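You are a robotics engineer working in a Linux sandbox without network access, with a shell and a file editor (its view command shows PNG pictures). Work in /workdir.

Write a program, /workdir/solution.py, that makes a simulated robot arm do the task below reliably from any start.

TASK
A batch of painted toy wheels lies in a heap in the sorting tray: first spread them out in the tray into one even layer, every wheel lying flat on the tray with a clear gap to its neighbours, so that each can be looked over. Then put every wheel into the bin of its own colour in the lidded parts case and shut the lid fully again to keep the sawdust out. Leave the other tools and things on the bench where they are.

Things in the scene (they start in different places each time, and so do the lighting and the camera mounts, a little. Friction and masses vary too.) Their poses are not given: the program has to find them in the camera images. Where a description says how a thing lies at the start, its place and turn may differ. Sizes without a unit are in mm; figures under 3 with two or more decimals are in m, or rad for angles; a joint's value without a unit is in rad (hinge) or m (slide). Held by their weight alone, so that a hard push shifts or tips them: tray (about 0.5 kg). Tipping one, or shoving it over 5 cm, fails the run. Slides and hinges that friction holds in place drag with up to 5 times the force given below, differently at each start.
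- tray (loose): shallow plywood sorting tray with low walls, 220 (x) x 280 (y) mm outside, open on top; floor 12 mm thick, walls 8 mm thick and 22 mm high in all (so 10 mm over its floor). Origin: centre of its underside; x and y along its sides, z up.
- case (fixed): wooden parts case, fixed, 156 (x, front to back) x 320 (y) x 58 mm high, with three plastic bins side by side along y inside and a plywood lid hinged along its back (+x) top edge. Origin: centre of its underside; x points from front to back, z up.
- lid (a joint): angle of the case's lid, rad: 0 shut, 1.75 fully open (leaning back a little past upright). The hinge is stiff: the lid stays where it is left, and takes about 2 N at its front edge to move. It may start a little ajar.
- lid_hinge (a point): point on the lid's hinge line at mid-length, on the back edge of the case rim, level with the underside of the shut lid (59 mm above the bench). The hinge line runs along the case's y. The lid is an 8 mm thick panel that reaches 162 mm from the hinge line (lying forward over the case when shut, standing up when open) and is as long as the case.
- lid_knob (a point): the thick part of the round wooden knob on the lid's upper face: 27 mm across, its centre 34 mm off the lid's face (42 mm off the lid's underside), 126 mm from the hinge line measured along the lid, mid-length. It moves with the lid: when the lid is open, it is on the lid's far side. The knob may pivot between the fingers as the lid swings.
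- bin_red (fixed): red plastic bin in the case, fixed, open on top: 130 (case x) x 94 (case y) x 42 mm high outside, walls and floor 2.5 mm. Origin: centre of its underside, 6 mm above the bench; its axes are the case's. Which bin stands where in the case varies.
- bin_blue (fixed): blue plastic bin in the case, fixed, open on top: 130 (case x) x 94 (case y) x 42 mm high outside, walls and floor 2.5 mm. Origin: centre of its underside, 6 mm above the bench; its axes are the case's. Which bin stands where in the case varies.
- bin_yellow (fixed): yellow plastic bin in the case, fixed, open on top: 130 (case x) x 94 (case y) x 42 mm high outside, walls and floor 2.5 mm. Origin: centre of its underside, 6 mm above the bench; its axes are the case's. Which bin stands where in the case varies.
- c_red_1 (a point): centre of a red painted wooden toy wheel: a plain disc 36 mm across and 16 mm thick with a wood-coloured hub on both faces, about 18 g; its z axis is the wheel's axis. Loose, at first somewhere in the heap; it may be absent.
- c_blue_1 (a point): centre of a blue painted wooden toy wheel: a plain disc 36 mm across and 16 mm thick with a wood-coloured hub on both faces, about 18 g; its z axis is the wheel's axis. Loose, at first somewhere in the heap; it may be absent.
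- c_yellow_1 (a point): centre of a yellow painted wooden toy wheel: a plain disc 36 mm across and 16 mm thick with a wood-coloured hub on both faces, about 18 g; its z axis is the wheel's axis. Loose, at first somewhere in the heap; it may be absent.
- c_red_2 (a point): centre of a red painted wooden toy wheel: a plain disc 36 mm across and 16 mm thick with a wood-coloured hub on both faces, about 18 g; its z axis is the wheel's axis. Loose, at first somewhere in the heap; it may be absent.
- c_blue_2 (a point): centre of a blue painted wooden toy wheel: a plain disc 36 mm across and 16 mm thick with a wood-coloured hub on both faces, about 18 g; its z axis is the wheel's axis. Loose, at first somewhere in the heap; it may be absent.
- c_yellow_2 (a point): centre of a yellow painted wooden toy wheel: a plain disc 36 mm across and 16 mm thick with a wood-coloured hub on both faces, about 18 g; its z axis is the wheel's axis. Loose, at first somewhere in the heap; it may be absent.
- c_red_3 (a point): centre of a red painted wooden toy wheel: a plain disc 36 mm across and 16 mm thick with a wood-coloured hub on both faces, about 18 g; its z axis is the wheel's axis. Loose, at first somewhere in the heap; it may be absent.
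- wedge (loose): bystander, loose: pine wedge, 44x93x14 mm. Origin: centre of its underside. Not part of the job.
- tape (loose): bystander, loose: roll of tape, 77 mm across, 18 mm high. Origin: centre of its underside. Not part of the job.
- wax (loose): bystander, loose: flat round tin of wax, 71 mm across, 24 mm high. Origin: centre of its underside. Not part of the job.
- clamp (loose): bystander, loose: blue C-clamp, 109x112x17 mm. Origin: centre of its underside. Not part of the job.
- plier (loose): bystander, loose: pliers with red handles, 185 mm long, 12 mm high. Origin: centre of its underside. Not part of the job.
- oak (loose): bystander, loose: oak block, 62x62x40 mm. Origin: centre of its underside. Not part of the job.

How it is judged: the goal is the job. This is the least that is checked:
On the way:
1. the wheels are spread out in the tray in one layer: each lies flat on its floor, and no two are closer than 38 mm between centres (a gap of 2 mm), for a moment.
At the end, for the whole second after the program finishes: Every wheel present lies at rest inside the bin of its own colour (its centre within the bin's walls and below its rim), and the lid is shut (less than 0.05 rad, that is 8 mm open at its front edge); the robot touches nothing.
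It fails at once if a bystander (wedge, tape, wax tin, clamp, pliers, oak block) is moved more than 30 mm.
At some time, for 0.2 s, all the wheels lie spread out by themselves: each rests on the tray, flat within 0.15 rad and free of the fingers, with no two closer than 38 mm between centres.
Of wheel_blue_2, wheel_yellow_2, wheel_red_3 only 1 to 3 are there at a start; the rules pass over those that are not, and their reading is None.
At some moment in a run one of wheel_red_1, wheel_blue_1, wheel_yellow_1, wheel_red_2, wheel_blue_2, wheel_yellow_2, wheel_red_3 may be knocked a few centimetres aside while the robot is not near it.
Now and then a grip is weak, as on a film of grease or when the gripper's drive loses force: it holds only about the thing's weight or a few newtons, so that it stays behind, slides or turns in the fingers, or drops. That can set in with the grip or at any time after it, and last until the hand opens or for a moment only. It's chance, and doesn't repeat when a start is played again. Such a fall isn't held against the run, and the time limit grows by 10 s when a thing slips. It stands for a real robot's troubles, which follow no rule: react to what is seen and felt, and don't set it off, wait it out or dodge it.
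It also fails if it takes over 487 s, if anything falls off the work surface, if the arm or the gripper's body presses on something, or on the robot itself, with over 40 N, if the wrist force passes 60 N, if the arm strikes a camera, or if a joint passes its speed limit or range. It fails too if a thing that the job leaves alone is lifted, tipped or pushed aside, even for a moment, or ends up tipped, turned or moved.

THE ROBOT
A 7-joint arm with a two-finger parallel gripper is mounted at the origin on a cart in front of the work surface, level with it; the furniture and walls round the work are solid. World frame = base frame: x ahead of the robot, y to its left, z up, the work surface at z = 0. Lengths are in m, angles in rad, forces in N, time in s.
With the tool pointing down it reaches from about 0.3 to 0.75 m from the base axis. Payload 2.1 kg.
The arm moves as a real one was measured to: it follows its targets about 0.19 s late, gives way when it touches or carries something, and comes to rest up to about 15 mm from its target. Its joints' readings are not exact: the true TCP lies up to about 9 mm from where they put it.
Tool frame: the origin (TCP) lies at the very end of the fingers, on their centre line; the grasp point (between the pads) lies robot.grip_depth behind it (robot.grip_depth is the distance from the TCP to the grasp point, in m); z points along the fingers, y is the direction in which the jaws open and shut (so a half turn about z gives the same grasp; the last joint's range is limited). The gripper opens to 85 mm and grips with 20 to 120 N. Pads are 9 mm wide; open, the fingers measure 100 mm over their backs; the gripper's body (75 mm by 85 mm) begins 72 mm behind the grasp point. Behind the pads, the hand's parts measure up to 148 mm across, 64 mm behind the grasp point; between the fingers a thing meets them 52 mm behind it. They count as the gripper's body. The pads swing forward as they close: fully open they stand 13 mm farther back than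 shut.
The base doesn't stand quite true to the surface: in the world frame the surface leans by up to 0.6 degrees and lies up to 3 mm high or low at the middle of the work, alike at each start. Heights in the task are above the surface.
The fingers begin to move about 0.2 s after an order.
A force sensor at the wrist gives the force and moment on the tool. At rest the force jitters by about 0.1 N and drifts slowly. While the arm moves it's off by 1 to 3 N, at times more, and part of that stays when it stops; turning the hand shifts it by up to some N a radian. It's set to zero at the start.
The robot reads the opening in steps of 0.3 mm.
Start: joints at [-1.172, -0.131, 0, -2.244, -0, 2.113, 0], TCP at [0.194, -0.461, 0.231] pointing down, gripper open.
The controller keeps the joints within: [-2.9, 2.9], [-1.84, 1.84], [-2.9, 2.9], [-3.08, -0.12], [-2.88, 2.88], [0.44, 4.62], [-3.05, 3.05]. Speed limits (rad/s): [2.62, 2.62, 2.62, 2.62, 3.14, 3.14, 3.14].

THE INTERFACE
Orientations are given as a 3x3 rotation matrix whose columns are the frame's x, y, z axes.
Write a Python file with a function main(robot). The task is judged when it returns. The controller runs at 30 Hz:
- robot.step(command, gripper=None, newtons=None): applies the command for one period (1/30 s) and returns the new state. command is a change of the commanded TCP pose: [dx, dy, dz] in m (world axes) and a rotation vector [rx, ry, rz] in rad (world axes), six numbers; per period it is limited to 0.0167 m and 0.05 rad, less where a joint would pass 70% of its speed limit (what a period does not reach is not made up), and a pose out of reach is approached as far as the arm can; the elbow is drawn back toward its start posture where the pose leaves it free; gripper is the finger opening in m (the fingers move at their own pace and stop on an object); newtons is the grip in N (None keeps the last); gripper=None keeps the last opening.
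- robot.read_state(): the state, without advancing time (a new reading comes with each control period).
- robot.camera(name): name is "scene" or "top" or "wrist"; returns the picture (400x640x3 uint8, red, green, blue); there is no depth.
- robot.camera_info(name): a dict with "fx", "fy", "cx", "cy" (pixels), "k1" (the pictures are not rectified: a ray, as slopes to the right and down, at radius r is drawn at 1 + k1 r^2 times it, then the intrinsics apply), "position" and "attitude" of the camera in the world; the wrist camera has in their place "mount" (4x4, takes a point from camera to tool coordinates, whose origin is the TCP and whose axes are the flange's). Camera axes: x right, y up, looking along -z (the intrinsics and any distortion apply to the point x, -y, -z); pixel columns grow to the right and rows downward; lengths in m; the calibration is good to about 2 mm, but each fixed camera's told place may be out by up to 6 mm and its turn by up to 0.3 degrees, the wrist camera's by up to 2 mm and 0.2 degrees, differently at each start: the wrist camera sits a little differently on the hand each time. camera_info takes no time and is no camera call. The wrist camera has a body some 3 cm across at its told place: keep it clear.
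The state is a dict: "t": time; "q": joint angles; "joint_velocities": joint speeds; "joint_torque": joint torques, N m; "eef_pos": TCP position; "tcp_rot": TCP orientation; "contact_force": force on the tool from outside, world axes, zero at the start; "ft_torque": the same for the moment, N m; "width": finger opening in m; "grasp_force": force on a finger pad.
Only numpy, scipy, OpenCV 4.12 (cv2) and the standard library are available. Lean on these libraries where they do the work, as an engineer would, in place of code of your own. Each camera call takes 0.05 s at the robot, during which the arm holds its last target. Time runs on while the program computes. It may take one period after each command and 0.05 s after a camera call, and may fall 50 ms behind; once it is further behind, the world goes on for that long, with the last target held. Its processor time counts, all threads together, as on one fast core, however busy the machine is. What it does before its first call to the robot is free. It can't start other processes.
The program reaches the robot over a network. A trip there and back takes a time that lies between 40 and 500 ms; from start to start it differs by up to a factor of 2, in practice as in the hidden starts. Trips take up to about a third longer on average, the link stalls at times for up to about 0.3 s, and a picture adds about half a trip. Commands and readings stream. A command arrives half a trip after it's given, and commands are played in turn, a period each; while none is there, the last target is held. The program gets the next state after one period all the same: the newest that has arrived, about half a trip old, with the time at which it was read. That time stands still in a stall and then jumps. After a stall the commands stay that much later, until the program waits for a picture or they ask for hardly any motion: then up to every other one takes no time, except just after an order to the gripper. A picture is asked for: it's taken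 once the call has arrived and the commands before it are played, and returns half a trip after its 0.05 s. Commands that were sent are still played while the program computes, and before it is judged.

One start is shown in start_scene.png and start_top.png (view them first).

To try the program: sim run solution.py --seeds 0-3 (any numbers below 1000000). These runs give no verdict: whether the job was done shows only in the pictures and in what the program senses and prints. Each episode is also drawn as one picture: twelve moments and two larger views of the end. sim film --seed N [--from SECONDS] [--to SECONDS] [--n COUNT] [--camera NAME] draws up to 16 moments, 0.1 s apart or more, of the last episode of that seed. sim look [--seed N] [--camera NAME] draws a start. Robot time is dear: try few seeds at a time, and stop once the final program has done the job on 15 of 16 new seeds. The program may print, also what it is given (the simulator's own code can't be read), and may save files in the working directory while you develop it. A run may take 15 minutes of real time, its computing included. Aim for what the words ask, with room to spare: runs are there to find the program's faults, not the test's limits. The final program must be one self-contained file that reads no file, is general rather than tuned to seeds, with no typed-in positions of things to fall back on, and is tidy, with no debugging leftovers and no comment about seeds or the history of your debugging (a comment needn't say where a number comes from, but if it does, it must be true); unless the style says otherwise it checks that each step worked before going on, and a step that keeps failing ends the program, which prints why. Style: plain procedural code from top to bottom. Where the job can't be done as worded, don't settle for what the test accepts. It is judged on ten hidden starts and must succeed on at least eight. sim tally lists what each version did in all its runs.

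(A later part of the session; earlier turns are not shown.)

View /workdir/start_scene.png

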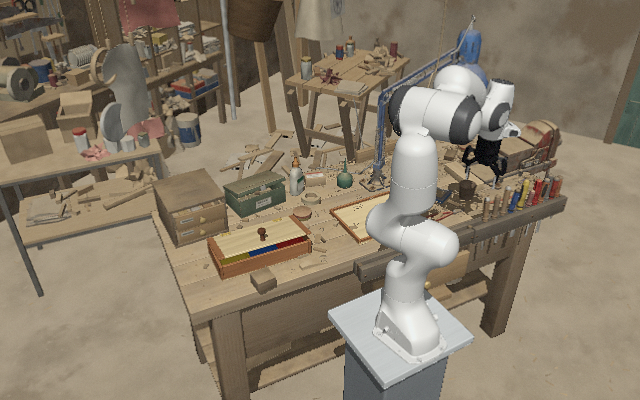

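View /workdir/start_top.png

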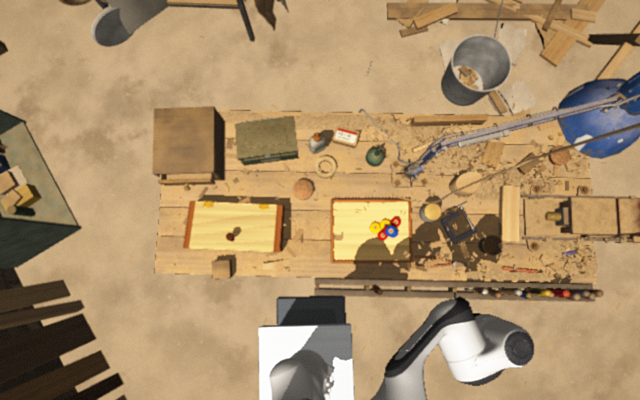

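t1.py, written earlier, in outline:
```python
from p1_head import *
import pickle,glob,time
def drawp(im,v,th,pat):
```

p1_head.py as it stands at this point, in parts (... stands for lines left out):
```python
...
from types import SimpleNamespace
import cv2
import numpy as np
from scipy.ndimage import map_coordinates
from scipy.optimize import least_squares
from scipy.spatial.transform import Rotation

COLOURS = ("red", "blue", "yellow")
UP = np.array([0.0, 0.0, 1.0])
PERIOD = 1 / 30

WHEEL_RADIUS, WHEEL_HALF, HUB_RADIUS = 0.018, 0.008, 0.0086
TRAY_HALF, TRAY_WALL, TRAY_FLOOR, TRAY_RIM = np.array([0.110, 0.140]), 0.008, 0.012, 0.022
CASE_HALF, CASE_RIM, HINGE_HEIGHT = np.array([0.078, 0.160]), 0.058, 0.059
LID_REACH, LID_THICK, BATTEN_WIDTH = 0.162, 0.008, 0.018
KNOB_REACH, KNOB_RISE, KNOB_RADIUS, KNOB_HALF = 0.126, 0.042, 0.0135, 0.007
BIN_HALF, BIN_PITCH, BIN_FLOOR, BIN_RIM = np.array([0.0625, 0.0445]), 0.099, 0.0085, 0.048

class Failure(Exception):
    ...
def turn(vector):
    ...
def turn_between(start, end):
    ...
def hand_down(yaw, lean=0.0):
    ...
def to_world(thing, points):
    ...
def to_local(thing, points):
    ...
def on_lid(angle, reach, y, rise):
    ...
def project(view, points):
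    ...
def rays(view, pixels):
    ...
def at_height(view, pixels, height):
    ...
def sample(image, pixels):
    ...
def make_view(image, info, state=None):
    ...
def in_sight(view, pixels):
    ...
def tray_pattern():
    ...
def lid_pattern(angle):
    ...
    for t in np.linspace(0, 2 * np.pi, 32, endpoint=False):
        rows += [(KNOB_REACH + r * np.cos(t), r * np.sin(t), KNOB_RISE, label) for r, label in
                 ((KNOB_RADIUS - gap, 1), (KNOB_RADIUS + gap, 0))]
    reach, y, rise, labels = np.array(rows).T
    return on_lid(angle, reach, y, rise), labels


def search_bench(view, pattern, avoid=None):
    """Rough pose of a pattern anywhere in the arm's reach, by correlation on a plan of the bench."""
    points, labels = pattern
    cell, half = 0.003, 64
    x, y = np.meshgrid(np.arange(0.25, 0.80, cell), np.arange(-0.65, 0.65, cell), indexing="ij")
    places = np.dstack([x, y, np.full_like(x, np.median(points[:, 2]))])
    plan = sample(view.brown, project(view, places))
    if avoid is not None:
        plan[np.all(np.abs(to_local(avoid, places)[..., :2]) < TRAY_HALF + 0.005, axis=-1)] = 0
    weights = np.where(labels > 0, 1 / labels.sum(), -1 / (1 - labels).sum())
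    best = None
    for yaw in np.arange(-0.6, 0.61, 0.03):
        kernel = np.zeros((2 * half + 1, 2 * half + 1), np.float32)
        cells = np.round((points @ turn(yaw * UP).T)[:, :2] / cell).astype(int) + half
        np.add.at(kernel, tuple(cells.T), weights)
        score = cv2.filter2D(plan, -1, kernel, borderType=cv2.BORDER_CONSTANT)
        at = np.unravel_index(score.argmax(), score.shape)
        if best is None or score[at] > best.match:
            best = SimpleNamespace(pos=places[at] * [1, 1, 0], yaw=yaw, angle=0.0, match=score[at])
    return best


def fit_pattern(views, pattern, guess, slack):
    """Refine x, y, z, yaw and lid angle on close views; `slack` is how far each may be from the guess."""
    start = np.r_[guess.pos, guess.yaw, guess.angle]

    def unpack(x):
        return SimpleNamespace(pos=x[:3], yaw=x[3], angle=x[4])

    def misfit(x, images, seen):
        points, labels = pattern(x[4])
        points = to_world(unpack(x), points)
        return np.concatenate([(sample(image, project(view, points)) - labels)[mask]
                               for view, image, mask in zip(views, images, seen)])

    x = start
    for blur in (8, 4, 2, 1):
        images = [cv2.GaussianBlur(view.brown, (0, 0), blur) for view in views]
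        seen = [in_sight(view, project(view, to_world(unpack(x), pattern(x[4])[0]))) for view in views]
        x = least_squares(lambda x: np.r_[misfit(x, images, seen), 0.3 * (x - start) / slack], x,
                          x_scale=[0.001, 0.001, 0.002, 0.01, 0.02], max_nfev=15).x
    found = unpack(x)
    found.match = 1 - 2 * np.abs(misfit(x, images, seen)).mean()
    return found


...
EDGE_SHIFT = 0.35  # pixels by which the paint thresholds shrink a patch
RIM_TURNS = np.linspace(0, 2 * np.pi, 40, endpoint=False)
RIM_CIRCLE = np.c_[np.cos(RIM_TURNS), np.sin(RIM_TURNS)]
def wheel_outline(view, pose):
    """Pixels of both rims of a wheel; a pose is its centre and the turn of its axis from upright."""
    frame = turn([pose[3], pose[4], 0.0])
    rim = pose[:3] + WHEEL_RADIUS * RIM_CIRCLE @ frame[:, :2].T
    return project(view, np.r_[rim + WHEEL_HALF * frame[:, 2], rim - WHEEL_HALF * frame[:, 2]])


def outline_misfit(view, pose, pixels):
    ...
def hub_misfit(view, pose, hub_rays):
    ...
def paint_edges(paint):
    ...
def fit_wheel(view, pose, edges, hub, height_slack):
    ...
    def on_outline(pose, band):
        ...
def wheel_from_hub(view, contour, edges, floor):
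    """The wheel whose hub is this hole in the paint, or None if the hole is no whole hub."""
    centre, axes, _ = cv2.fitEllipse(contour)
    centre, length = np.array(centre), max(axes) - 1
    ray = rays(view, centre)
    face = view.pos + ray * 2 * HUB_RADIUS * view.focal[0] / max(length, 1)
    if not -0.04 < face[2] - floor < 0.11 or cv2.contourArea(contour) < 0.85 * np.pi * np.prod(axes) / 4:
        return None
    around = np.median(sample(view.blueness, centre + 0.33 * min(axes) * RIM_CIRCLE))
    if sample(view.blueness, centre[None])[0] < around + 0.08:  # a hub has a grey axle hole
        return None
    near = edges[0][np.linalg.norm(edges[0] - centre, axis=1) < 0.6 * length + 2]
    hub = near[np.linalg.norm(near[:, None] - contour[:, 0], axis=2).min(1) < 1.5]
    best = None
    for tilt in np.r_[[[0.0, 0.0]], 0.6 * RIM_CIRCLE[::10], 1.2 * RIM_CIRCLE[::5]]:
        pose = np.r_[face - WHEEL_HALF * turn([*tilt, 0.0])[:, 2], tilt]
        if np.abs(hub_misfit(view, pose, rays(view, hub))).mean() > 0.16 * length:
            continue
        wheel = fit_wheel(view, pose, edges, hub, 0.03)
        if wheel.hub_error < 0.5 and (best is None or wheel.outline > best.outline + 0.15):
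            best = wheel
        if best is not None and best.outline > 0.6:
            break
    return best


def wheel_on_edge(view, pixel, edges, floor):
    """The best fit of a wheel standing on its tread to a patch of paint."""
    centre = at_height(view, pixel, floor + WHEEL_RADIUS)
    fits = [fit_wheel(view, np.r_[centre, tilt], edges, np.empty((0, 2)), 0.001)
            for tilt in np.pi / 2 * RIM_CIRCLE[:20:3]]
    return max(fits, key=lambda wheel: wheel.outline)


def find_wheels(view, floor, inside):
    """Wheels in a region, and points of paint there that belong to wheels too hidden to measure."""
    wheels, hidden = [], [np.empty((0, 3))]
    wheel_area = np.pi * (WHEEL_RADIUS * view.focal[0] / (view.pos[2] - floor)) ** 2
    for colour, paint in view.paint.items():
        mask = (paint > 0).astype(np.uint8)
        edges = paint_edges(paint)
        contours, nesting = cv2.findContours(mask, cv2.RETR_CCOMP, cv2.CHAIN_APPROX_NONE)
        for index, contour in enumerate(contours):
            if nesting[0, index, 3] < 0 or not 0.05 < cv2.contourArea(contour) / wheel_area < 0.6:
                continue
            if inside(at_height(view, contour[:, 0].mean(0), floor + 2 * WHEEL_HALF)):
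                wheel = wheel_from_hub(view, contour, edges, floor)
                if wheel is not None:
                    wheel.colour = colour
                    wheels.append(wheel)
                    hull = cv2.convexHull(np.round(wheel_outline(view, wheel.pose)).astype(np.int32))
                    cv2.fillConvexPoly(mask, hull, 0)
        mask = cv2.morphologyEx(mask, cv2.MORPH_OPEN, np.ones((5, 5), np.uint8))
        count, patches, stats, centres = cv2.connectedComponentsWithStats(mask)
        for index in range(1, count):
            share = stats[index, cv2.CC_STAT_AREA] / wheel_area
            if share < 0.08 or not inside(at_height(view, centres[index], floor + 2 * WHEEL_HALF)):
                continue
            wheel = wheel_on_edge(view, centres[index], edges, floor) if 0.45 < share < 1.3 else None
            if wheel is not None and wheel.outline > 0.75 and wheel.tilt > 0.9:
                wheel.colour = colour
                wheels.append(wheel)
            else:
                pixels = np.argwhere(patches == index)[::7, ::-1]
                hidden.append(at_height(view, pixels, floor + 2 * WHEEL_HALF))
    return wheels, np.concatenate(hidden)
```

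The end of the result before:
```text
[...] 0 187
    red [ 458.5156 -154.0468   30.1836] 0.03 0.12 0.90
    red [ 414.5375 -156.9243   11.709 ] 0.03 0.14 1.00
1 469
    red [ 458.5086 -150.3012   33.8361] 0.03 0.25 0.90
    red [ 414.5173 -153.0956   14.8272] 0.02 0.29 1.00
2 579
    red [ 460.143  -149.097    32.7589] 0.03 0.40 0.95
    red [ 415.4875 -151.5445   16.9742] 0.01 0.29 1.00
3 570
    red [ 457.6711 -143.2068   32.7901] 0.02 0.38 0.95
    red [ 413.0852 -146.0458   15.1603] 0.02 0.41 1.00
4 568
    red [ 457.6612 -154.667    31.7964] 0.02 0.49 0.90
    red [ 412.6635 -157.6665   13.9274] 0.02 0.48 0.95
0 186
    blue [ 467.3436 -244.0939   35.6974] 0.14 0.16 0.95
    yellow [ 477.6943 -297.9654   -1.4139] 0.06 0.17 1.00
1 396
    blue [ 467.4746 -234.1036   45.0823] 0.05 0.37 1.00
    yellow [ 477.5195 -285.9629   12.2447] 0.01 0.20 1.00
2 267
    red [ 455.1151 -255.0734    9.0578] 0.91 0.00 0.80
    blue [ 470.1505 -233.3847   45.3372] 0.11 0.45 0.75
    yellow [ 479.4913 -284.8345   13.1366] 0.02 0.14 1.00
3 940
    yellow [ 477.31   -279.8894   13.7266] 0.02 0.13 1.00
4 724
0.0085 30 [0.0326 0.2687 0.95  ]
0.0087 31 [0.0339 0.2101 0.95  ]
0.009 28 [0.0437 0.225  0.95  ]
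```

```bash
cd /workdir; cat > t4.py <<'E'
from t1 import *
import p1_head as H
H.HUB_RADIUS=.0087
D=[pickle.load(open(f,'rb')) for f in sorted(glob.glob('d/e2*'))]
for (inf,top,pics,log),tip in zip(D,[(286,253.5),(286.3,253.2),(286,248.5)]):
    s=pics[4][1];V=make_view(pics[4][0],inf['wrist'],s);r=s['tcp_rot'].T@rays(V,np.array(tip));M=inf['wrist']['mount']
    seen=M[:3,3]+r*(-M[2,3]/r[2]);print('shift',[-.0045,0,0]-seen);M[:3,3]+=[-.0045,0,0]-seen
    obs=[]
    for i in range(5):
        V=make_view(pics[i][0],inf['wrist'],pics[i][1]);ws,h=find_wheels(V,.016,lambda p:abs(p[0]-.5)<.1 and abs(p[1]+.17)<.15)
        obs+=[(V,w,i) for w in ws if w.tilt<.3]
    while obs:
        g=[o for o in obs if np.linalg.norm(o[1].pos-obs[0][1].pos)<.022];obs=[o for o in obs if not any(o is k for k in g)]
        if len(g)<3:continue
        r=least_squares(lambda p:np.concatenate([project(V,p)-project(V,w.pos) for V,w,i in g]),g[0][1].pos);p=r.x
        print(g[0][1].colour,p*1000,'rms %.2f'%r.fun.std(),[(i,round(float(np.linalg.norm(w.pos-V.pos)/np.linalg.norm(p-V.pos)),3),round(float(w.hub_error),2)) for V,w,i in g])
E
python3 t4.py
```

```text
shift [-0.0036  0.0006  0.    ]
blue [ 528.0301 -113.3034   57.6102] rms 1.49 [(0, 1.047, 0.13), (1, 1.041, 0.15), (2, 1.052, 0.32), (3, 1.048, 0.26)]
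yellow [ 562.316  -135.817    28.7357] rms 1.76 [(0, 1.073, 0.27), (1, 1.046, 0.34), (3, 1.059, 0.21)]
red [539.1004 -62.7835  24.4956] rms 0.49 [(1, 1.043, 0.15), (2, 1.051, 0.25), (3, 1.044, 0.27), (4, 1.038, 0.14)]
shift [-0.0034  0.0007  0.    ]
red [ 454.9025 -149.4682   41.0149] rms 1.57 [(0, 1.03, 0.15), (1, 1.032, 0.17), (2, 1.041, 0.21), (3, 1.044, 0.19), (4, 1.044, 0.27)]
red [ 411.992  -152.1123   24.2069] rms 1.51 [(0, 1.034, 0.12), (1, 1.039, 0.16), (2, 1.034, 0.18), (3, 1.044, 0.21), (4, 1.047, 0.27)]
shift [-0.0009  0.0007  0.    ]
blue [ 463.2744 -233.1891   62.2226] rms 1.52 [(0, 1.084, 0.1), (1, 1.076, 0.18), (2, 1.096, 0.39), (3, 1.084, 0.2)]
yellow [ 473.1458 -282.1022   29.2331] rms 1.89 [(0, 1.08, 0.29), (1, 1.066, 0.39), (2, 1.07, 0.31)]
```

```bash
cd /workdir; python3 - <<'E'
s=open('p1_head.py').read()
s=s.replace("WHEEL_RADIUS, WHEEL_HALF, HUB_RADIUS = 0.018, 0.008, 0.0086","WHEEL_RADIUS, WHEEL_HALF = 0.018, 0.008\nSEEN_RADIUS, HUB_RADIUS = 0.0172, 0.0083  # as they measure in the wrist camera")
s=s.replace("rim = pose[:3] + WHEEL_RADIUS * RIM","rim = pose[:3] + SEEN_RADIUS * RIM")
s=s.replace("""        if best is not None and best.outline > 0.6:""","""        if best is not None and (best.outline > 0.6 or best.hub_error < 0.25 and best.tilt < 0.4):""")
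s=s.replace("""def wheel_on_edge(view, pixel, edges, floor):
    \"\"\"The best fit of a wheel standing on its tread to a patch of paint.\"\"\"
    centre = at_height(view, pixel, floor + WHEEL_RADIUS)
""","""def wheel_mask(view, wheel):
    hull = cv2.convexHull(np.round(wheel_outline(view, wheel.pose)).astype(np.int32))
    return cv2.fillConvexPoly(np.zeros(view.size[::-1], np.uint8), hull, 1) > 0


def wheel_on_edge(view, patch, edges, floor):
    \"\"\"The wheel standing on its tread that makes this patch of paint, or None.\"\"\"
    centre = at_height(view, np.argwhere(patch).mean(0)[::-1], floor + WHEEL_RADIUS)
""").replace("""    return max(fits, key=lambda wheel: wheel.outline)
""","""    wheel = max(fits, key=lambda wheel: wheel.outline)
    covered = wheel_mask(view, wheel)
    overlap = (covered & patch).sum() / (covered | patch).sum()
    return wheel if wheel.outline > 0.7 and wheel.tilt > 1.1 and overlap > 0.78 else None
""").replace("""                    hull = cv2.convexHull(np.round(wheel_outline(view, wheel.pose)).astype(np.int32))
                    cv2.fillConvexPoly(mask, hull, 0)
""","""                    mask[wheel_mask(view, wheel)] = 0
""").replace("wheel_on_edge(view, centres[index], edges, floor) if 0.45","wheel_on_edge(view, patches == index, edges, floor) if 0.4").replace("if wheel is not None and wheel.outline > 0.75 and wheel.tilt > 0.9:","if wheel is not None:")
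open('p1_head.py','w').write(s)
E
cat > p2_arm.py <<'E'


# ---------------------------------------------------------------- moving the arm
# A pose is (x, y, z, yaw, lean) of the TCP.

# Link offsets (a, d, alpha) of the arm, and a joint friction model fitted to its resting errors.
LINKS = ((0, 0.333, 0), (0, 0, -np.pi / 2), (0, 0.316, np.pi / 2), (0.0825, 0, np.pi / 2),
         (-0.0825, 0.384, -np.pi / 2), (0, 0, np.pi / 2), (0.088, 0, np.pi / 2))
JOINT_STIFFNESS = np.diag([40.0, 30, 50, 25, 35, 25, 10])
HAND_STIFFNESS, STIFFNESS_BEHIND_TCP = np.diag([1160.0] * 3 + [20.0] * 3), 0.236
JOINT_FRICTION = np.array([0.51, 1.27, 0.76, 1.47, 0.90, 0.49, 0.45])
JOINT_BIAS = np.array([0.84, -1.76, 0.22, 1.54, -0.02, 0.19, -0.06])
FAST, SLOW, TURN_RATE = 0.25, 0.07, 1.0
FULLY_OPEN = 0.085


def connect(robot):
    state = robot.read_state()
    x_axis = state["tcp_rot"][:, 0]
    return SimpleNamespace(robot=robot, state=state, wrist=robot.camera_info("wrist"), delay=0.7,
                           pose=np.r_[state["eef_pos"], np.arctan2(x_axis[1], x_axis[0]), 0.0],
                           sent_pos=state["eef_pos"], sent_rot=state["tcp_rot"],
                           sliding=np.zeros(7), lead=np.zeros(6), trim=np.zeros(6))


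def joint_axes(q):
    frame, axes, origins = np.eye(4), [], []
    for (a, d, alpha), angle in zip(LINKS, q):
        c, s, ca, sa = np.cos(angle), np.sin(angle), np.cos(alpha), np.sin(alpha)
        frame = frame @ [[c, -s, 0, a], [s * ca, c * ca, -sa, -d * sa], [s * sa, c * sa, ca, d * ca], [0, 0, 0, 1]]
        axes.append(frame[:3, 2])
        origins.append(frame[:3, 3])
    return np.array(axes), np.array(origins)


def friction_lead(arm, motion):
    """How far the command must lead the TCP to overcome the joints' friction in this motion."""
    axes, origins = joint_axes(arm.state["q"])
    tcp = arm.state["eef_pos"]
    at_tcp, at_wrist = (np.r_[np.cross(axes, point - origins).T, axes.T]
                        for point in (tcp, tcp - STIFFNESS_BEHIND_TCP * axes[-1]))
    arm.sliding = np.clip(arm.sliding + np.linalg.pinv(at_tcp) @ motion / 0.0015, -1, 1)
    stiffness = JOINT_STIFFNESS + at_wrist.T @ HAND_STIFFNESS @ at_wrist
    return at_tcp @ np.linalg.solve(stiffness, JOINT_FRICTION * arm.sliding + JOINT_BIAS)


def tick(arm, pose, gripper=None, newtons=None):
    """Aim the TCP at a pose for one period."""
    rot = hand_down(*pose[3:])
    motion = np.r_[pose[:3] - arm.pose[:3], turn_between(hand_down(*arm.pose[3:]), rot)]
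    change = friction_lead(arm, motion) + arm.trim - arm.lead
    arm.lead = arm.lead + change / max(1, np.linalg.norm(change[:3]) / 0.002, np.linalg.norm(change[3:]) / 0.008)
    pos, rot = pose[:3] + arm.lead[:3], turn(arm.lead[3:]) @ rot
    arm.state = arm.robot.step(np.r_[pos - arm.sent_pos, turn_between(arm.sent_rot, rot)], gripper, newtons)
    arm.pose, arm.sent_pos, arm.sent_rot = np.array(pose), pos, rot


def hold(arm, seconds, gripper=None, newtons=None):
    tick(arm, arm.pose, gripper, newtons)
    for _ in range(round(seconds / PERIOD) - 1):
        tick(arm, arm.pose)


def settle(arm):
    """Wait until the readings show the arm at rest after the last command."""
    until = arm.state["t"] + arm.delay + 0.3
    for _ in range(90):
        tick(arm, arm.pose)
        if arm.state["t"] > until and np.abs(arm.state["joint_velocities"]).max() < 0.04:
            return


def move(arm, *legs, gripper=None, stop=None):
    """Run smoothly through (pose, speed) legs. Returns False if `stop(state)` cut the move short."""
    corners = np.array([arm.pose] + [pose for pose, _ in legs])
    steps = np.diff(corners, axis=0)
    durations = np.maximum(np.linalg.norm(steps[:, :3], axis=1) / [speed for _, speed in legs],
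                           np.linalg.norm(steps[:, 3:], axis=1) / TURN_RATE)
    times = np.r_[0, np.cumsum(durations + 1e-6)]
    window = np.hanning(13) / np.hanning(13).sum()
    clock = np.arange(-10, times[-1] / PERIOD + 12) * PERIOD
    path = np.array([np.convolve(np.interp(clock, times, axis), window, "valid") for axis in corners.T]).T
    for pose in path:
        tick(arm, pose, gripper)
        gripper = None
        if stop is not None and stop(arm.state):
            return False
    return True


def pose_error(arm):
    return np.r_[arm.pose[:3] - arm.state["eef_pos"], turn_between(arm.state["tcp_rot"], hand_down(*arm.pose[3:]))]


def home_in(arm, tolerance):
    """In free air: settle, and trim the command until the readings agree with the aim."""
    settle(arm)
    for _ in range(3):
        error = pose_error(arm)
        if np.linalg.norm(error[:3]) < tolerance:
            return
        arm.trim = arm.trim + error * np.repeat([0.9, 0.3], 3)
        hold(arm, 0.1)
        settle(arm)


def raised(pose, height):
    return np.r_[pose[:2], height, pose[3:]]


def pressed(arm, newtons):
    """A test of whether the hand has met a force this much above the present one."""
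    before = arm.state["contact_force"]
    return lambda state: np.linalg.norm(state["contact_force"] - before) > newtons


def back_off(arm, height):
    move(arm, (np.r_[arm.state["eef_pos"], arm.pose[3:]], FAST), (raised(arm.pose, height), 2 * SLOW))


def look(arm):
    """A wrist camera view, taken with the arm at rest."""
    hold(arm, 0.45)
    for _ in range(3):
        asked = arm.state["t"]
        image = arm.robot.camera("wrist")
        tick(arm, arm.pose)
        arm.delay = min(arm.delay, max((arm.state["t"] - asked) / 1.5, 0.05))
        if np.abs(arm.state["joint_velocities"]).max() < 0.06:
            break
    view = make_view(image, arm.wrist, arm.state)
    view.image = image
    return view


def viewpoint(arm, camera_pos, yaw):
    """The pose that puts the camera here, with what lies below it in the middle of its free field."""
    lean = -0.125
    return np.r_[camera_pos - hand_down(yaw, lean) @ arm.wrist["mount"][:3, 3], yaw, lean]


# ---------------------------------------------------------------- keeping clear of things

def tip_setback(opening):
    return 0.013 * (opening / FULLY_OPEN) ** 2.3


def clearance(pose, opening, obstacles):
    """Least sideways gap between the hand, as it comes down to a pose, and the obstacle points."""
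    local = (obstacles - pose[:3]) @ hand_down(*pose[3:])
    height = -local[:, 2] - tip_setback(opening)
    local, height = local[height > -0.002], height[height > -0.002]
    levels = [0.008, 0.010, 0.028, 0.034, 0.060, 0.075, 0.135, 0.145]
    front = np.interp(height, levels, [0.0045, 0.005, 0.005, 0.014, 0.020, 0.040, 0.045, 0.050])
    back = np.where(height > 0.135, 0.11, front)
    side = opening / 2 + np.interp(height, levels, [0.0075, 0.011, 0.011, 0.018, 0.034, 0.036, 0.036, 0.036])
    dx, dy = np.maximum(local[:, 0] - front, -local[:, 0] - back), np.abs(local[:, 1]) - side
    gaps = np.hypot(np.maximum(dx, 0), np.maximum(dy, 0)) + np.minimum(np.maximum(dx, dy), 0)
    return gaps.min(initial=1.0)


def rectangle(half, height):
    corners = np.array([[1, 1], [1, -1], [-1, -1], [-1, 1], [1, 1]]) * half
    sides = [np.linspace(a, b, int(np.abs(b - a).max() / 0.004)) for a, b in zip(corners, corners[1:])]
    return np.pad(np.concatenate(sides), ((0, 0), (0, 1)), constant_values=height)


def lid_points(case):
    reach, y, _ = rectangle([LID_REACH / 2, CASE_HALF[1]], 0).T
    return to_world(case, on_lid(case.angle, reach + LID_REACH / 2, y, LID_THICK / 2))


def wall_points(tray, case):
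    tray_walls = [rectangle(TRAY_HALF - inset, TRAY_RIM) for inset in (0, TRAY_WALL)]
    case_walls = [rectangle(CASE_HALF - inset, CASE_RIM) for inset in (0, 0.009)]
    bin_walls = [rectangle(BIN_HALF, BIN_RIM) + [0, y, 0] for y in (-BIN_PITCH, 0, BIN_PITCH)]
    return np.r_[to_world(tray, np.concatenate(tray_walls)),
                 to_world(case, np.concatenate(case_walls + bin_walls)), lid_points(case)]


def wheel_points(wheels):
    points = [np.empty((0, 3))]
    for wheel in wheels:
        frame = turn([*wheel.pose[3:], 0.0])
        rim = wheel.pos + WHEEL_RADIUS * RIM_CIRCLE @ frame[:, :2].T
        points += [rim + WHEEL_HALF * wheel.axis, rim - WHEEL_HALF * wheel.axis]
    return np.concatenate(points)


def route(start, goal, case, opening):
    """Fast legs from start to goal: straight if that clears the lid, else round its end or over it."""
    lid = lid_points(case)
    needed = min(0.02, clearance(start, opening, lid), clearance(goal, opening, lid)) - 0.002
    middle = raised((start + goal) / 2, max(start[2], goal[2]))
    gates = [np.r_[to_world(case, [-0.03, side * (CASE_HALF[1] + 0.08), 0])[:2], middle[2:]] for side in (-1, 1)]
    gates.sort(key=lambda gate: np.linalg.norm(gate - middle))
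    over = max(lid[:, 2].max() + 0.035, middle[2])
    for stops in ([goal], [gates[0], goal], [raised(start, over), raised(goal, over), goal]):
        corners = [start] + stops
        if all(clearance(pose, opening, lid) >= needed
               for a, b in zip(corners, stops) for pose in np.linspace(a, b, 14)):
            break
    return [(stop, FAST) for stop in stops]


def go(arm, case, goal, gripper=None):
    """Travel to a pose that is clear of the bench, rising first if it is higher."""
    start = raised(arm.pose, max(arm.pose[2], min(goal[2], 0.10)))
    move(arm, (start, FAST), *route(start, goal, case, FULLY_OPEN), gripper=gripper)
E
cat > p3_task.py <<'E'


# ---------------------------------------------------------------- measuring the scene

def over_tray(tray, point, inset=TRAY_WALL):
    return bool(np.all(np.abs(to_local(tray, point)[:2]) < TRAY_HALF - inset))


def over_case(case, point, margin=0.0):
    return bool(np.all(np.abs(to_local(case, point)[:2]) < CASE_HALF + margin))


def floor_under(scene, point):
    if over_tray(scene.tray, point, 0.0):
        return scene.tray.pos[2] + TRAY_FLOOR
    return scene.case.pos[2] + BIN_FLOOR if over_case(scene.case, point) else scene.tray.pos[2]


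def wheels_in(view, scene, floor, inside, snap):
    """Wheels in a view. One that is within `snap` of resting on the floor or on a layer is put there."""
    wheels, hidden = find_wheels(view, floor, inside)
    for wheel in wheels:
        resting = floor_under(scene, wheel.pos) + half_height(wheel.tilt)
        rise = max(wheel.pos[2] - resting, 0.0)
        layers = round(rise / (2 * WHEEL_HALF)) * 2 * WHEEL_HALF
        wheel.rise = layers if wheel.tilt < FLAT and abs(rise - layers) < snap else rise
        face = project(view, wheel.pos + WHEEL_HALF * wheel.axis)
        wheel.pos = at_height(view, face, resting + wheel.rise + WHEEL_HALF * wheel.axis[2]) - WHEEL_HALF * wheel.axis
    return wheels, hidden


def half_height(tilt):
    return WHEEL_HALF if tilt < FLAT else WHEEL_RADIUS * np.sin(tilt) + WHEEL_HALF * np.cos(tilt)


def on_bench(scene, point):
    return 0.32 < np.hypot(*point[:2]) < 0.74 and not over_case(scene.case, point, 0.012)


def survey_tray(arm, scene):
    """Look down on the tray: updates its pose, and returns the wheels in and around it and hidden paint."""
    tray = scene.tray
    go(arm, scene.case, viewpoint(arm, tray.pos + 0.40 * UP, tray.yaw), FULLY_OPEN)
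    view = look(arm)
    found = fit_pattern([view], lambda angle: tray_pattern(), tray, np.array([0.02, 0.02, 0.01, 0.1, 1.0]))
    if found.match < 0.6:
        raise Failure("the tray is not where it was seen")
    tray.pos, tray.yaw = np.r_[found.pos[:2], tray.pos[2] if scene.floor_touched else found.pos[2]], found.yaw
    wheels, hidden = wheels_in(view, scene, tray.pos[2] + TRAY_FLOOR, lambda point: on_bench(scene, point), 0.008)
    return wheels, hidden[np.all(np.abs(to_local(tray, hidden)[:, :2]) < TRAY_HALF, axis=1)]


def search_for_strays(arm, scene):
    """Look over the bench round the tray and the case for wheels that have got away."""
    for thing in (scene.tray, scene.case):
        for x in (-0.15, 0.09):
            camera = to_world(thing, [x, 0, 0.50])
            camera[:2] *= np.clip(np.hypot(*camera[:2]), 0.33, 0.60) / np.hypot(*camera[:2])
            go(arm, scene.case, viewpoint(arm, camera, thing.yaw), FULLY_OPEN)
            wheels, _ = wheels_in(look(arm), scene, scene.tray.pos[2], lambda point: on_bench(scene, point)
                                  and not over_tray(scene.tray, point), 0.02)
            if wheels:
                return wheels
    return []


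def touch_tray_floor(arm, scene, spot):
    """Touch the floor with shut fingers: gives its true height, and shows where the camera really sits."""
    floor = scene.tray.pos[2] + TRAY_FLOOR
    pose = np.r_[spot[:2], floor + 0.014, scene.tray.yaw, 0.0]
    move(arm, (raised(pose, floor + 0.09), FAST), (pose, 2 * SLOW), gripper=0.0)
    settle(arm)
    before = arm.state["contact_force"][2]
    if move(arm, (raised(pose, floor - 0.025), 0.012), stop=lambda state: state["contact_force"][2] > before + 4):
        raise Failure("the fingers did not meet the tray's floor")
    floor = arm.state["eef_pos"][2]
    scene.tray.pos[2], scene.floor_touched = floor - TRAY_FLOOR, True
    move(arm, (raised(pose, floor + 0.004), SLOW))
    view = look(arm)

    mount, pad_edge = arm.wrist["mount"].copy(), np.array([-0.0045, 0.0, 0.0])
    u, v = np.round(project(view, arm.state["eef_pos"] + arm.state["tcp_rot"] @ pad_edge)).astype(int)
    stripe = np.ones((12, 12), np.float32)  # the two black pads side by side, seen from their end
    stripe[4:, 3:9] = 0
    window = np.minimum(view.image[v - 16:v + 24, u - 18:u + 18].max(2), 55).astype(np.float32)
    _, score, _, corner = cv2.minMaxLoc(cv2.matchTemplate(window, stripe, cv2.TM_CCOEFF_NORMED))
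    if score < 0.5:
        raise Failure("the wrist camera does not see the fingertips")
    ray = rays(view, np.add(corner, [u - 18 + 5.5, v - 16 + 3.5])) @ arm.state["tcp_rot"]
    mount[:3, 3] = pad_edge + ray * mount[2, 3] / ray[2]
    arm.wrist = dict(arm.wrist, mount=mount)


def view_case(arm, case, height):
    go(arm, case, viewpoint(arm, to_world(case, [0.0, 0.0, height]), case.yaw), FULLY_OPEN)
    return look(arm)


def locate_case(arm, scene):
    """Measure the case's pose and the angle of its nearly shut lid."""
    slack = np.array([0.02, 0.02, 0.01, 0.1, 0.3])
    for height in (0.44, 0.38):
        view = view_case(arm, scene.case, height)
        guesses = [SimpleNamespace(pos=np.r_[scene.case.pos[:2], scene.tray.pos[2]], yaw=scene.case.yaw, angle=angle)
                   for angle in (0.05, 0.25)]
        scene.case = max((fit_pattern([view], lid_pattern, guess, slack) for guess in guesses),
                         key=lambda found: found.match)
    if scene.case.match < 0.5:
        raise Failure("the wrist camera does not make out the case")


def measure_lid(arm, case):
    """Measure the lid's angle, wherever it stands."""
    view = view_case(arm, case, 0.46)
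    brown = cv2.GaussianBlur(view.brown, (0, 0), 1)
    angles = np.arange(-0.05, 1.8, 0.005)
    scores = []
    for angle in angles:
        points, labels = lid_pattern(angle)
        values = sample(brown, project(view, to_world(case, points)))
        scores.append(values[labels > 0].mean() - values[labels == 0].mean())
    case.angle = angles[np.argmax(scores)]
    return view


# ---------------------------------------------------------------- handling a wheel

FLAT = 0.14
WHEEL_GRIP = 40
BITE = 0.006  # the TCP goes this far below a wheel's centre


def plan_grip(wheel, obstacles, yaw):
    """The pose and opening with most room round the fingers, turned little from `yaw`; and that room."""
    if wheel.tilt < 0.3:
        yaws = np.r_[yaw, np.linspace(-np.pi / 2, np.pi / 2, 25)]
    else:  # the jaws go on the level diameter
        yaws = [(np.arctan2(wheel.axis[1], wheel.axis[0]) + np.pi / 2) % np.pi - np.pi / 2]
    obstacles = obstacles[np.linalg.norm(obstacles[:, :2] - wheel.pos[:2], axis=1) < 0.16]
    plans = []
    for option in yaws:
        pose = np.r_[wheel.pos - BITE * UP, option, 0.0]
        for opening in (0.044, 0.048, 0.052, 0.056):
            room = min(clearance(pose, opening, obstacles), opening / 2 - WHEEL_RADIUS)
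            plans.append((room - 0.001 * abs(option - yaw), pose, opening, room))
    return max(plans, key=lambda plan: plan[0])[1:]


def obstacles_for(scene, wheel, wheels, hidden):
    others = [other for other in wheels if other is not wheel]
    return np.r_[wall_points(scene.tray, scene.case), wheel_points(others), hidden]


def look_closely(arm, scene, wheel, wheels, hidden):
    """Hover over a wheel and measure it again. Returns it and the obstacles round it, or None if it's gone."""
    pose, opening, _ = plan_grip(wheel, obstacles_for(scene, wheel, wheels, hidden), scene.case.yaw)
    floor = floor_under(scene, wheel.pos)
    top = max([wheel.pos[2] + 0.055] + [other.pos[2] + 0.035 for other in wheels])
    if over_case(scene.case, wheel.pos, 0.08):
        top = max(top, scene.case.pos[2] + CASE_RIM + 0.025)
    approach = raised(pose, max(top, min(arm.pose[2], top + 0.04)))
    start = raised(arm.pose, max(arm.pose[2], approach[2]))
    move(arm, (start, FAST), *route(start, approach, scene.case, 0.07), (raised(pose, top), FAST), gripper=0.07)
    near, hidden = wheels_in(look(arm), scene, floor, lambda point: np.linalg.norm((point - wheel.pos)[:2]) < 0.075, 0.006)
    same = [other for other in near if other.colour == wheel.colour
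            and np.linalg.norm((other.pos - wheel.pos)[:2]) < 0.025]
    if not same:
        return None
    found = max(same, key=lambda other: other.pos[2])
    known = [other for other in wheels if other is not wheel
             and all(np.linalg.norm(other.pos - seen.pos) > 0.02 for seen in near)]
    if over_case(scene.case, found.pos, 0.08) and not over_tray(scene.tray, found.pos):
        hidden = hidden[:0]  # the bins have the wheels' colours
    return found, obstacles_for(scene, found, near + known, hidden)


def drag_clear(arm, scene, wheel, obstacles):
    """Draw a hemmed-in wheel toward open floor with a fingertip on its face."""
    near = obstacles[(obstacles[:, 2] > wheel.pos[2] - WHEEL_HALF)
                     & (np.linalg.norm(obstacles[:, :2] - wheel.pos[:2], axis=1) < 0.07)]
    ends = wheel.pos[:2] + 0.02 * RIM_CIRCLE
    end = ends[np.linalg.norm(ends[:, None] - near[:, :2], axis=2).min(1).argmax()]
    top, hover = wheel.pos[2] + half_height(wheel.tilt), arm.pose[2]
    poses = [np.r_[wheel.pos[:2] + 0.2 * (end - wheel.pos[:2]), top, yaw, 0.0] for yaw in np.linspace(-1.5, 1.5, 13)]
    pose = max(poses, key=lambda pose: clearance(pose, 0.0, obstacles))
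    move(arm, (raised(pose, hover), FAST), (raised(pose, top + 0.008), SLOW), gripper=0.0)
    settle(arm)
    move(arm, (raised(pose, top - 0.012), 0.008), stop=pressed(arm, 2.5))
    low = raised(pose, arm.state["eef_pos"][2] - 0.004)
    drawn = np.r_[low[:2] + end - wheel.pos[:2], low[2:]]
    move(arm, (low, SLOW), (drawn, 0.02), (raised(drawn, hover), SLOW))


def pick(arm, scene, wheel, obstacles):
    """Close the fingers on a wheel. Returns whether they got down to it."""
    pose, opening, room = plan_grip(wheel, obstacles, arm.pose[3])
    hover = arm.pose[2]
    if room < 0.0005:
        drag_clear(arm, scene, wheel, obstacles)
        return False
    near = obstacles[np.linalg.norm(obstacles[:, :2] - wheel.pos[:2], axis=1) < 0.05]
    above = max(wheel.pos[2] + half_height(wheel.tilt), near[:, 2].max(initial=0.0)) + 0.003
    move(arm, (raised(pose, max(above, hover - 0.015)), FAST), (raised(pose, above), SLOW), gripper=opening)
    home_in(arm, np.clip(room / 3, 0.0015, 0.0025))
    blocked = pressed(arm, 8)
    move(arm, (pose, 0.05), stop=blocked)
    settle(arm)
    if blocked(arm.state) or np.linalg.norm(pose_error(arm)[:3]) > 0.006:
        back_off(arm, hover)
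        return False
    hold(arm, 0.5, gripper=0.0, newtons=WHEEL_GRIP)
    return True


def lost(state):
    return state["width"] < 0.012


def carry(arm, scene, wheel, spot, yaw, height):
    """Lift the gripped wheel to `height` and set it down flat on a spot. Returns whether it arrived."""
    start, lean = arm.pose, 0.0
    if wheel.tilt > 0.5:  # lean the hand, so that the wheel falls on its face when let go
        lean = -0.7 * np.sign(wheel.axis @ hand_down(start[3])[:, 0]) * min(wheel.tilt, 1.0)
    left = wheel.tilt - abs(lean)
    centre = spot + (half_height(left) + 0.002) * UP
    goal = np.r_[centre + BITE * hand_down(yaw, lean)[:, 2], yaw, lean]
    height = max(height, start[2] + 0.025) + half_height(wheel.tilt) - WHEEL_HALF
    legs = route(raised(start, height), raised(goal, height), scene.case, 2 * WHEEL_RADIUS)
    arrived = move(arm, (raised(start, start[2] + 0.02), SLOW), (raised(start, height), FAST), *legs,
                   (raised(goal, goal[2] + 0.025), 2 * SLOW), (goal, 0.05), stop=lost)
    if arrived:
        settle(arm)
        arrived = not lost(arm.state)
    if arrived:
        hold(arm, 0.4, gripper=0.048)
    move(arm, (raised(arm.pose, max(height, arm.pose[2])), 2 * SLOW))
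    if not arrived:
        print(f"A {wheel.colour} wheel slipped from the fingers; looking for it again.")
    return arrived


# ---------------------------------------------------------------- spreading the wheels out

SPACING = 0.052  # least distance between the centres of spread wheels


def room_round(points, wheels, hidden):
    """Distance from each point to the nearest wheel's centre."""
    centres = np.array([wheel.pos for wheel in wheels]).reshape(-1, 3)
    to_centres, to_paint = (np.linalg.norm(points[:, None, :2] - things[:, :2], axis=2).min(1, initial=1.0)
                            for things in (centres, hidden))
    return np.minimum(to_centres, to_paint + WHEEL_RADIUS)


def free_spot(tray, wheels, hidden):
    """The spot on the tray's floor that is best clear of the wheels, outermost first."""
    x, y = np.meshgrid(np.linspace(-1, 1, 9), np.linspace(-1, 1, 13))
    grid = np.c_[x.ravel(), y.ravel()]
    spots = to_world(tray, np.c_[grid * (TRAY_HALF - 0.048), np.full(len(grid), TRAY_FLOOR)])
    return spots[np.argmax(np.minimum(room_round(spots, wheels, hidden), 0.075) + 0.002 * np.abs(grid).sum(1))]


def lies_apart(scene, wheel, wheels, hidden):
    others = [other for other in wheels if other is not wheel]
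    return (wheel.tilt < FLAT and wheel.rise < WHEEL_HALF and over_tray(scene.tray, wheel.pos, TRAY_WALL + 0.014)
            and room_round(wheel.pos[None], others, hidden)[0] > SPACING)


def spread_wheels(arm, scene):
    """Move wheels to free spots, highest first, until one view shows them all flat and apart."""
    dropped, tried = False, []
    for _ in range(20):
        wheels, hidden = survey_tray(arm, scene)
        crowded = [wheel for wheel in wheels if not lies_apart(scene, wheel, wheels, hidden)]
        if not crowded and not len(hidden):
            crowded = search_for_strays(arm, scene) if dropped or len(wheels) < 5 else []
            dropped = False
            if not crowded:
                return wheels
        if not crowded:
            continue

        def priority(wheel):
            room = plan_grip(wheel, obstacles_for(scene, wheel, wheels, hidden), scene.case.yaw)[2]
            failures = sum(np.linalg.norm(wheel.pos - pos) < 0.012 for pos in tried)
            return wheel.rise + min(room, 0.008) - 0.008 * failures - 0.05 * room_round(
                wheel.pos[None], [other for other in wheels if other is not wheel], hidden)[0]

        chosen = max(crowded, key=priority)
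        tried.append(chosen.pos)
        others = [other for other in wheels if other is not chosen]
        seen = look_closely(arm, scene, chosen, wheels, hidden)
        if seen is None or not pick(arm, scene, *seen):
            continue
        spot = free_spot(scene.tray, others, hidden)
        obstacles = obstacles_for(scene, chosen, wheels, hidden)
        yaw = plan_grip(SimpleNamespace(pos=spot + WHEEL_HALF * UP, tilt=0.0), obstacles, arm.pose[3])[0][3]
        height = max([spot[2] + 0.016] + [other.pos[2] + half_height(other.tilt) for other in others]) + 0.02
        if not over_tray(scene.tray, chosen.pos):
            height = max(height, scene.case.pos[2] + CASE_RIM + 0.025)
        dropped |= not carry(arm, scene, seen[0], spot, yaw, height)
    raise Failure("the wheels could not be spread out")


# ---------------------------------------------------------------- the lid

LID_OPEN, LID_OPEN_ENOUGH, LID_SHUT = 1.58, 1.35, 0.03


def open_lid(arm, scene):
    """Swing the lid up by its knob, which pivots between the pads."""
    case = scene.case
    depth = arm.robot.grip_depth - 0.003

    def at_knob(angle):
        return np.r_[to_world(case, on_lid(angle, KNOB_REACH, 0.0, KNOB_RISE)) - depth * UP, case.yaw, 0.0]

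    goal = LID_OPEN
    while np.hypot(*at_knob(goal)[:2]) > 0.765 and goal > LID_OPEN_ENOUGH + 0.08:
        goal -= 0.01
    for _ in range(5):
        pose = at_knob(case.angle)
        move(arm, (raised(pose, max(pose[2] + 0.07, min(arm.pose[2], 0.25))), FAST),
             (raised(pose, pose[2] + 0.03), 2 * SLOW), gripper=0.06)
        home_in(arm, 0.002)
        move(arm, (pose, 0.05), stop=pressed(arm, 10))
        home_in(arm, 0.003)
        hold(arm, 0.7, gripper=0.0, newtons=80)
        strained = pressed(arm, 35)
        move(arm, *[(at_knob(angle), SLOW) for angle in np.linspace(case.angle, goal, 25)],
             stop=lambda state: lost(state) or strained(state))
        settle(arm)
        hold(arm, 0.5, gripper=0.06)
        back_off(arm, max(arm.pose[2] + 0.06, case.pos[2] + 0.25))
        view = measure_lid(arm, case)
        if case.angle > LID_OPEN_ENOUGH:
            return view
        print(f"The lid stayed at {case.angle:.2f} rad; gripping its knob again.")
    raise Failure("the lid could not be opened")


def shut_lid(arm, scene):
    """Push the lid over from behind with shut fingers, beside the knob, and press it home."""
    case = scene.case
    y = -np.copysign(0.07, case.pos[1])

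    def on_face(angle):
        point = on_lid(angle, LID_REACH - 0.024, y, LID_THICK + 0.0045 * np.sin(angle))
        return np.r_[to_world(case, point), case.yaw, 0.0]

    for _ in range(3):
        start = on_face(case.angle + 0.15)
        go(arm, case, raised(start, max(start[2] + 0.05, lid_points(case)[:, 2].max() + 0.03)), 0.0)
        move(arm, (start, SLOW))
        settle(arm)
        before = arm.state["contact_force"][2]
        move(arm, *[(on_face(angle), SLOW) for angle in np.linspace(case.angle + 0.15, 0.0, 25)], stop=pressed(arm, 30))
        settle(arm)
        move(arm, (raised(arm.pose, arm.pose[2] - 0.03), 0.01), stop=lambda state: state["contact_force"][2] > before + 17)
        back_off(arm, case.pos[2] + 0.25)
        measure_lid(arm, case)
        if case.angle < LID_SHUT:
            return
        print(f"The lid stayed at {case.angle:.2f} rad; pushing it again.")
    raise Failure("the lid could not be shut")


# ---------------------------------------------------------------- sorting into the bins

def find_bins(view, case):
    """The y, in the case, of each colour's bin."""
    x, y = np.meshgrid(np.linspace(-0.04, 0.03, 8), np.linspace(-0.025, 0.025, 6))
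    bins = {}
    for middle in (-BIN_PITCH, 0.0, BIN_PITCH):
        pixels = project(view, to_world(case, np.dstack([x, y + middle, np.full_like(x, BIN_RIM / 2)])))
        bins[max(COLOURS, key=lambda colour: np.median(sample(view.paint[colour], pixels)))] = middle
    if len(bins) < 3:
        raise Failure("the bins' colours could not be told apart")
    return bins


def in_own_bin(case, bins, wheel):
    return bool(np.all(np.abs(to_local(case, wheel.pos)[:2] - [0, bins[wheel.colour]]) < BIN_HALF - 0.007))


def bin_spot(case, middle, taken):
    """A spot on a bin's floor, away from the lid and from the wheels already there."""
    spots = to_world(case, [(x, middle + y, BIN_FLOOR) for x in np.linspace(-0.039, 0.006, 4) for y in (0, -0.008, 0.008)])
    room = np.linalg.norm(spots[:, None, :2] - np.reshape(taken, (-1, 3))[:, :2], axis=2).min(1, initial=1.0)
    return spots[np.argmax(np.minimum(room, 0.042))]


def sort_wheels(arm, scene, wheels, bins):
    """Carry the wheels to their bins, then look into the tray and the case until nothing is out of place."""
    case, total, binned, hidden = scene.case, len(wheels), [], np.empty((0, 3))
    for _ in range(10):
        taken = [wheel.pos for wheel in binned]
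        while wheels:
            chosen = min(wheels, key=lambda wheel: np.linalg.norm(wheel.pos - case.pos))
            seen = look_closely(arm, scene, chosen, wheels + binned, hidden)
            if seen is None or not pick(arm, scene, *seen):
                break
            spot = bin_spot(case, bins[chosen.colour], taken)
            if not carry(arm, scene, seen[0], spot, case.yaw, case.pos[2] + CASE_RIM + 0.025):
                break
            taken.append(spot)
            wheels = [wheel for wheel in wheels if wheel is not chosen]

        in_case, _ = wheels_in(view_case(arm, case, 0.46), scene, case.pos[2] + BIN_FLOOR,
                               lambda point: over_case(case, point, 0.012), 0.008)
        binned = [wheel for wheel in in_case if in_own_bin(case, bins, wheel)]
        wheels, hidden = survey_tray(arm, scene)
        wheels += [wheel for wheel in in_case if not in_own_bin(case, bins, wheel)]
        if not wheels and len(binned) < total:
            wheels = search_for_strays(arm, scene)
        if not wheels and not len(hidden):
            if len(binned) < total:
                print(f"Only {len(binned)} of {total} wheels show in the bins, but none shows anywhere else.")
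            return
    raise Failure("the wheels could not all be put into their bins")


# ---------------------------------------------------------------- the job

def do_job(robot):
    arm = connect(robot)
    top = make_view(robot.camera("top"), robot.camera_info("top"))
    tray = search_bench(top, tray_pattern())
    case = search_bench(top, lid_pattern(0.1), avoid=tray)
    if min(tray.match, case.match) < 0.15:
        raise Failure("the top camera does not show the tray and the case")
    scene = SimpleNamespace(tray=tray, case=case, floor_touched=False)

    touch_tray_floor(arm, scene, free_spot(tray, *survey_tray(arm, scene)))
    locate_case(arm, scene)
    wheels = spread_wheels(arm, scene)
    print(f"{len(wheels)} wheels lie spread out in the tray.")
    locate_case(arm, scene)
    bins = find_bins(open_lid(arm, scene), scene.case)
    sort_wheels(arm, scene, wheels, bins)
    shut_lid(arm, scene)
    print("The wheels are sorted and the lid is shut.")


def main(robot):
    try:
        do_job(robot)
    except Failure as failure:
        print(f"Stopped: {failure}.")
E
cat > dbg.py <<'E'


import pickle, traceback, os
np.set_printoptions(precision=1,suppress=True,linewidth=200)
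_G=SimpleNamespace(pics=[],log=[],arm=None,lines=[],scene=None)
def P(*a): _G.lines.append('%6.1f '%(_G.arm.state['t'] if _G.arm else 0)+' '.join(str(x) for x in a))
def _wrap(name,after):
    f=globals()[name]
    def g(*a,**k):
        r=f(*a,**k); after(r,*a); return r
    globals()[name]=g
def _w(w): return '%s %s t%.2f r%.0f o%.2f h%.2f'%(w.colour,w.pos*1000,w.tilt,w.rise*1000,w.outline,w.hub_error)+' dz%.1f'%((w.pose[2]-w.pos[2])*1000)
def _th(t): return '%s yaw %.3f ang %.3f m %.2f'%(t.pos*1000,t.yaw,t.angle,t.match)
_wrap('connect',lambda r,*a:setattr(_G,'arm',r))
_wrap('tick',lambda r,arm,*a:_G.log.append(np.r_[arm.state['t'],arm.pose,arm.state['eef_pos'],arm.state['contact_force'],arm.state['width'],arm.state['grasp_force'],arm.state['q']]))
_wrap('look',lambda r,arm:(_G.pics.append((r.image,arm.wrist,arm.state)),P('pic',len(_G.pics)-1,'v%.3f'%np.abs(arm.state['joint_velocities']).max(),'delay %.2f'%arm.delay)))
_wrap('settle',lambda r,arm:P('  settle',pose_error(arm)*1000,'trim',arm.trim[:3]*1000,'F',arm.state['contact_force'],'w%.1f'%(arm.state['width']*1000)))
_wrap('wheels_in',lambda r,*a:[P('   ',_w(w)) for w in r[0]]+[P('    hidden',len(r[1]))])
_wrap('fit_pattern',lambda r,*a:P('  fit',_th(r)))
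_wrap('search_bench',lambda r,*a:P('  top',_th(r)))
_wrap('touch_tray_floor',lambda r,arm,sc,s:(setattr(_G,'scene',sc),P('touch',sc.tray.pos*1000,(arm.wrist['mount']-arm.robot.camera_info('wrist')['mount'])[:3,3]*1000)))
_wrap('measure_lid',lambda r,arm,c:P('LID %.3f'%c.angle))
_wrap('find_bins',lambda r,*a:P('bins',r))
_wrap('pick',lambda r,arm,sc,w,o:P('PICK',r,_w(w),'yaw %.2f room %.1f'%(arm.pose[3],1000*plan_grip(w,o,arm.pose[3])[2])))
_wrap('carry',lambda r,arm,sc,w,s,*a:P('CARRY',r,s*1000))
_wrap('drag_clear',lambda r,*a:P('DRAG'))
_wrap('search_for_strays',lambda r,*a:P('STRAYS',len(r)))
_wrap('look_closely',lambda r,*a:r is None and P('GONE'))
_main=main
def main(robot):
    key='%d'%(robot.camera_info('top')['position'][0]*1e6)
    try: _main(robot)
    except Exception: print(traceback.format_exc())
    finally:
        print('key',key,'picks',sum('PICK' in l for l in _G.lines),[l.strip() for l in _G.lines if any(k in l for k in ('False','DRAG','STRAYS','GONE','LID'))])
        open('d/r%s.txt'%key,'w').write('\n'.join(_G.lines)); pickle.dump((_G.pics,np.array(_G.log),_G.scene),open('d/r%s.pkl'%key,'wb'))
E
cat > mk.sh <<'E'
cat p1_head.py p2_arm.py p3_task.py > solution.py; cat solution.py dbg.py > dev.py
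E
sh mk.sh; python3 t4.py; sim run dev.py --seeds 2
```

```text
shift [-0.0036  0.0006  0.    ]
blue [ 528.0001 -113.3457   57.4419] rms 1.46 [(0, 1.011, 0.22), (1, 1.005, 0.38), (2, 1.018, 0.2), (3, 1.014, 0.26)]
red [539.1171 -62.7629  24.2088] rms 0.50 [(1, 1.007, 0.32), (2, 1.016, 0.19), (3, 1.007, 0.24), (4, 1.004, 0.39)]
shift [-0.0034  0.0007  0.    ]
red [ 455.0195 -149.298    40.55  ] rms 1.66 [(0, 0.991, 0.44), (2, 1.005, 0.36), (3, 1.01, 0.27), (4, 1.009, 0.23)]
red [ 412.1362 -152.3202   24.4203] rms 1.55 [(0, 0.997, 0.37), (1, 1.002, 0.48), (3, 1.011, 0.32), (4, 1.015, 0.2)]
shift [-0.0009  0.0007  0.    ]
blue [ 463.2769 -233.2318   61.4068] rms 1.54 [(0, 1.053, 0.24), (1, 1.036, 0.36), (2, 1.063, 0.18), (3, 1.062, 0.16)]
seed 2: ran (148.19 s, 4.41 s of it while the program computed)
  peaks (forces smoothed over 0.04 s; joint_speed as a share of its limit): {'wrist_N': 10.63, 'joint_speed': 0.43}
  printed:
    7 wheels lie spread out in the tray.
    The lid stayed at -0.05 rad; gripping its knob again.
    The lid stayed at -0.05 rad; gripping its knob again.
    The lid stayed at -0.05 rad; gripping its knob again.
    The lid stayed at -0.05 rad; gripping its knob again.
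    The lid stayed at -0.05 rad; gripping its knob again.
    Stopped: the lid could not be opened.
    key 381562 picks 6 ['52.6 DRAG', '52.6 PICK False yellow [ 526.  -126.9   25.2] t0.01 r0 o0.95 h0.33 dz1.0 yaw 1.50 room -3.7', '107.5 LID -0.050', '117.0 LID -0.050', '126.6 LID -0.050', '136.9 LID -0.050', '146.6 LID -0.050']
seed 2 drawn, picture: /workdir/pics/film_6_2.png
1 run
```

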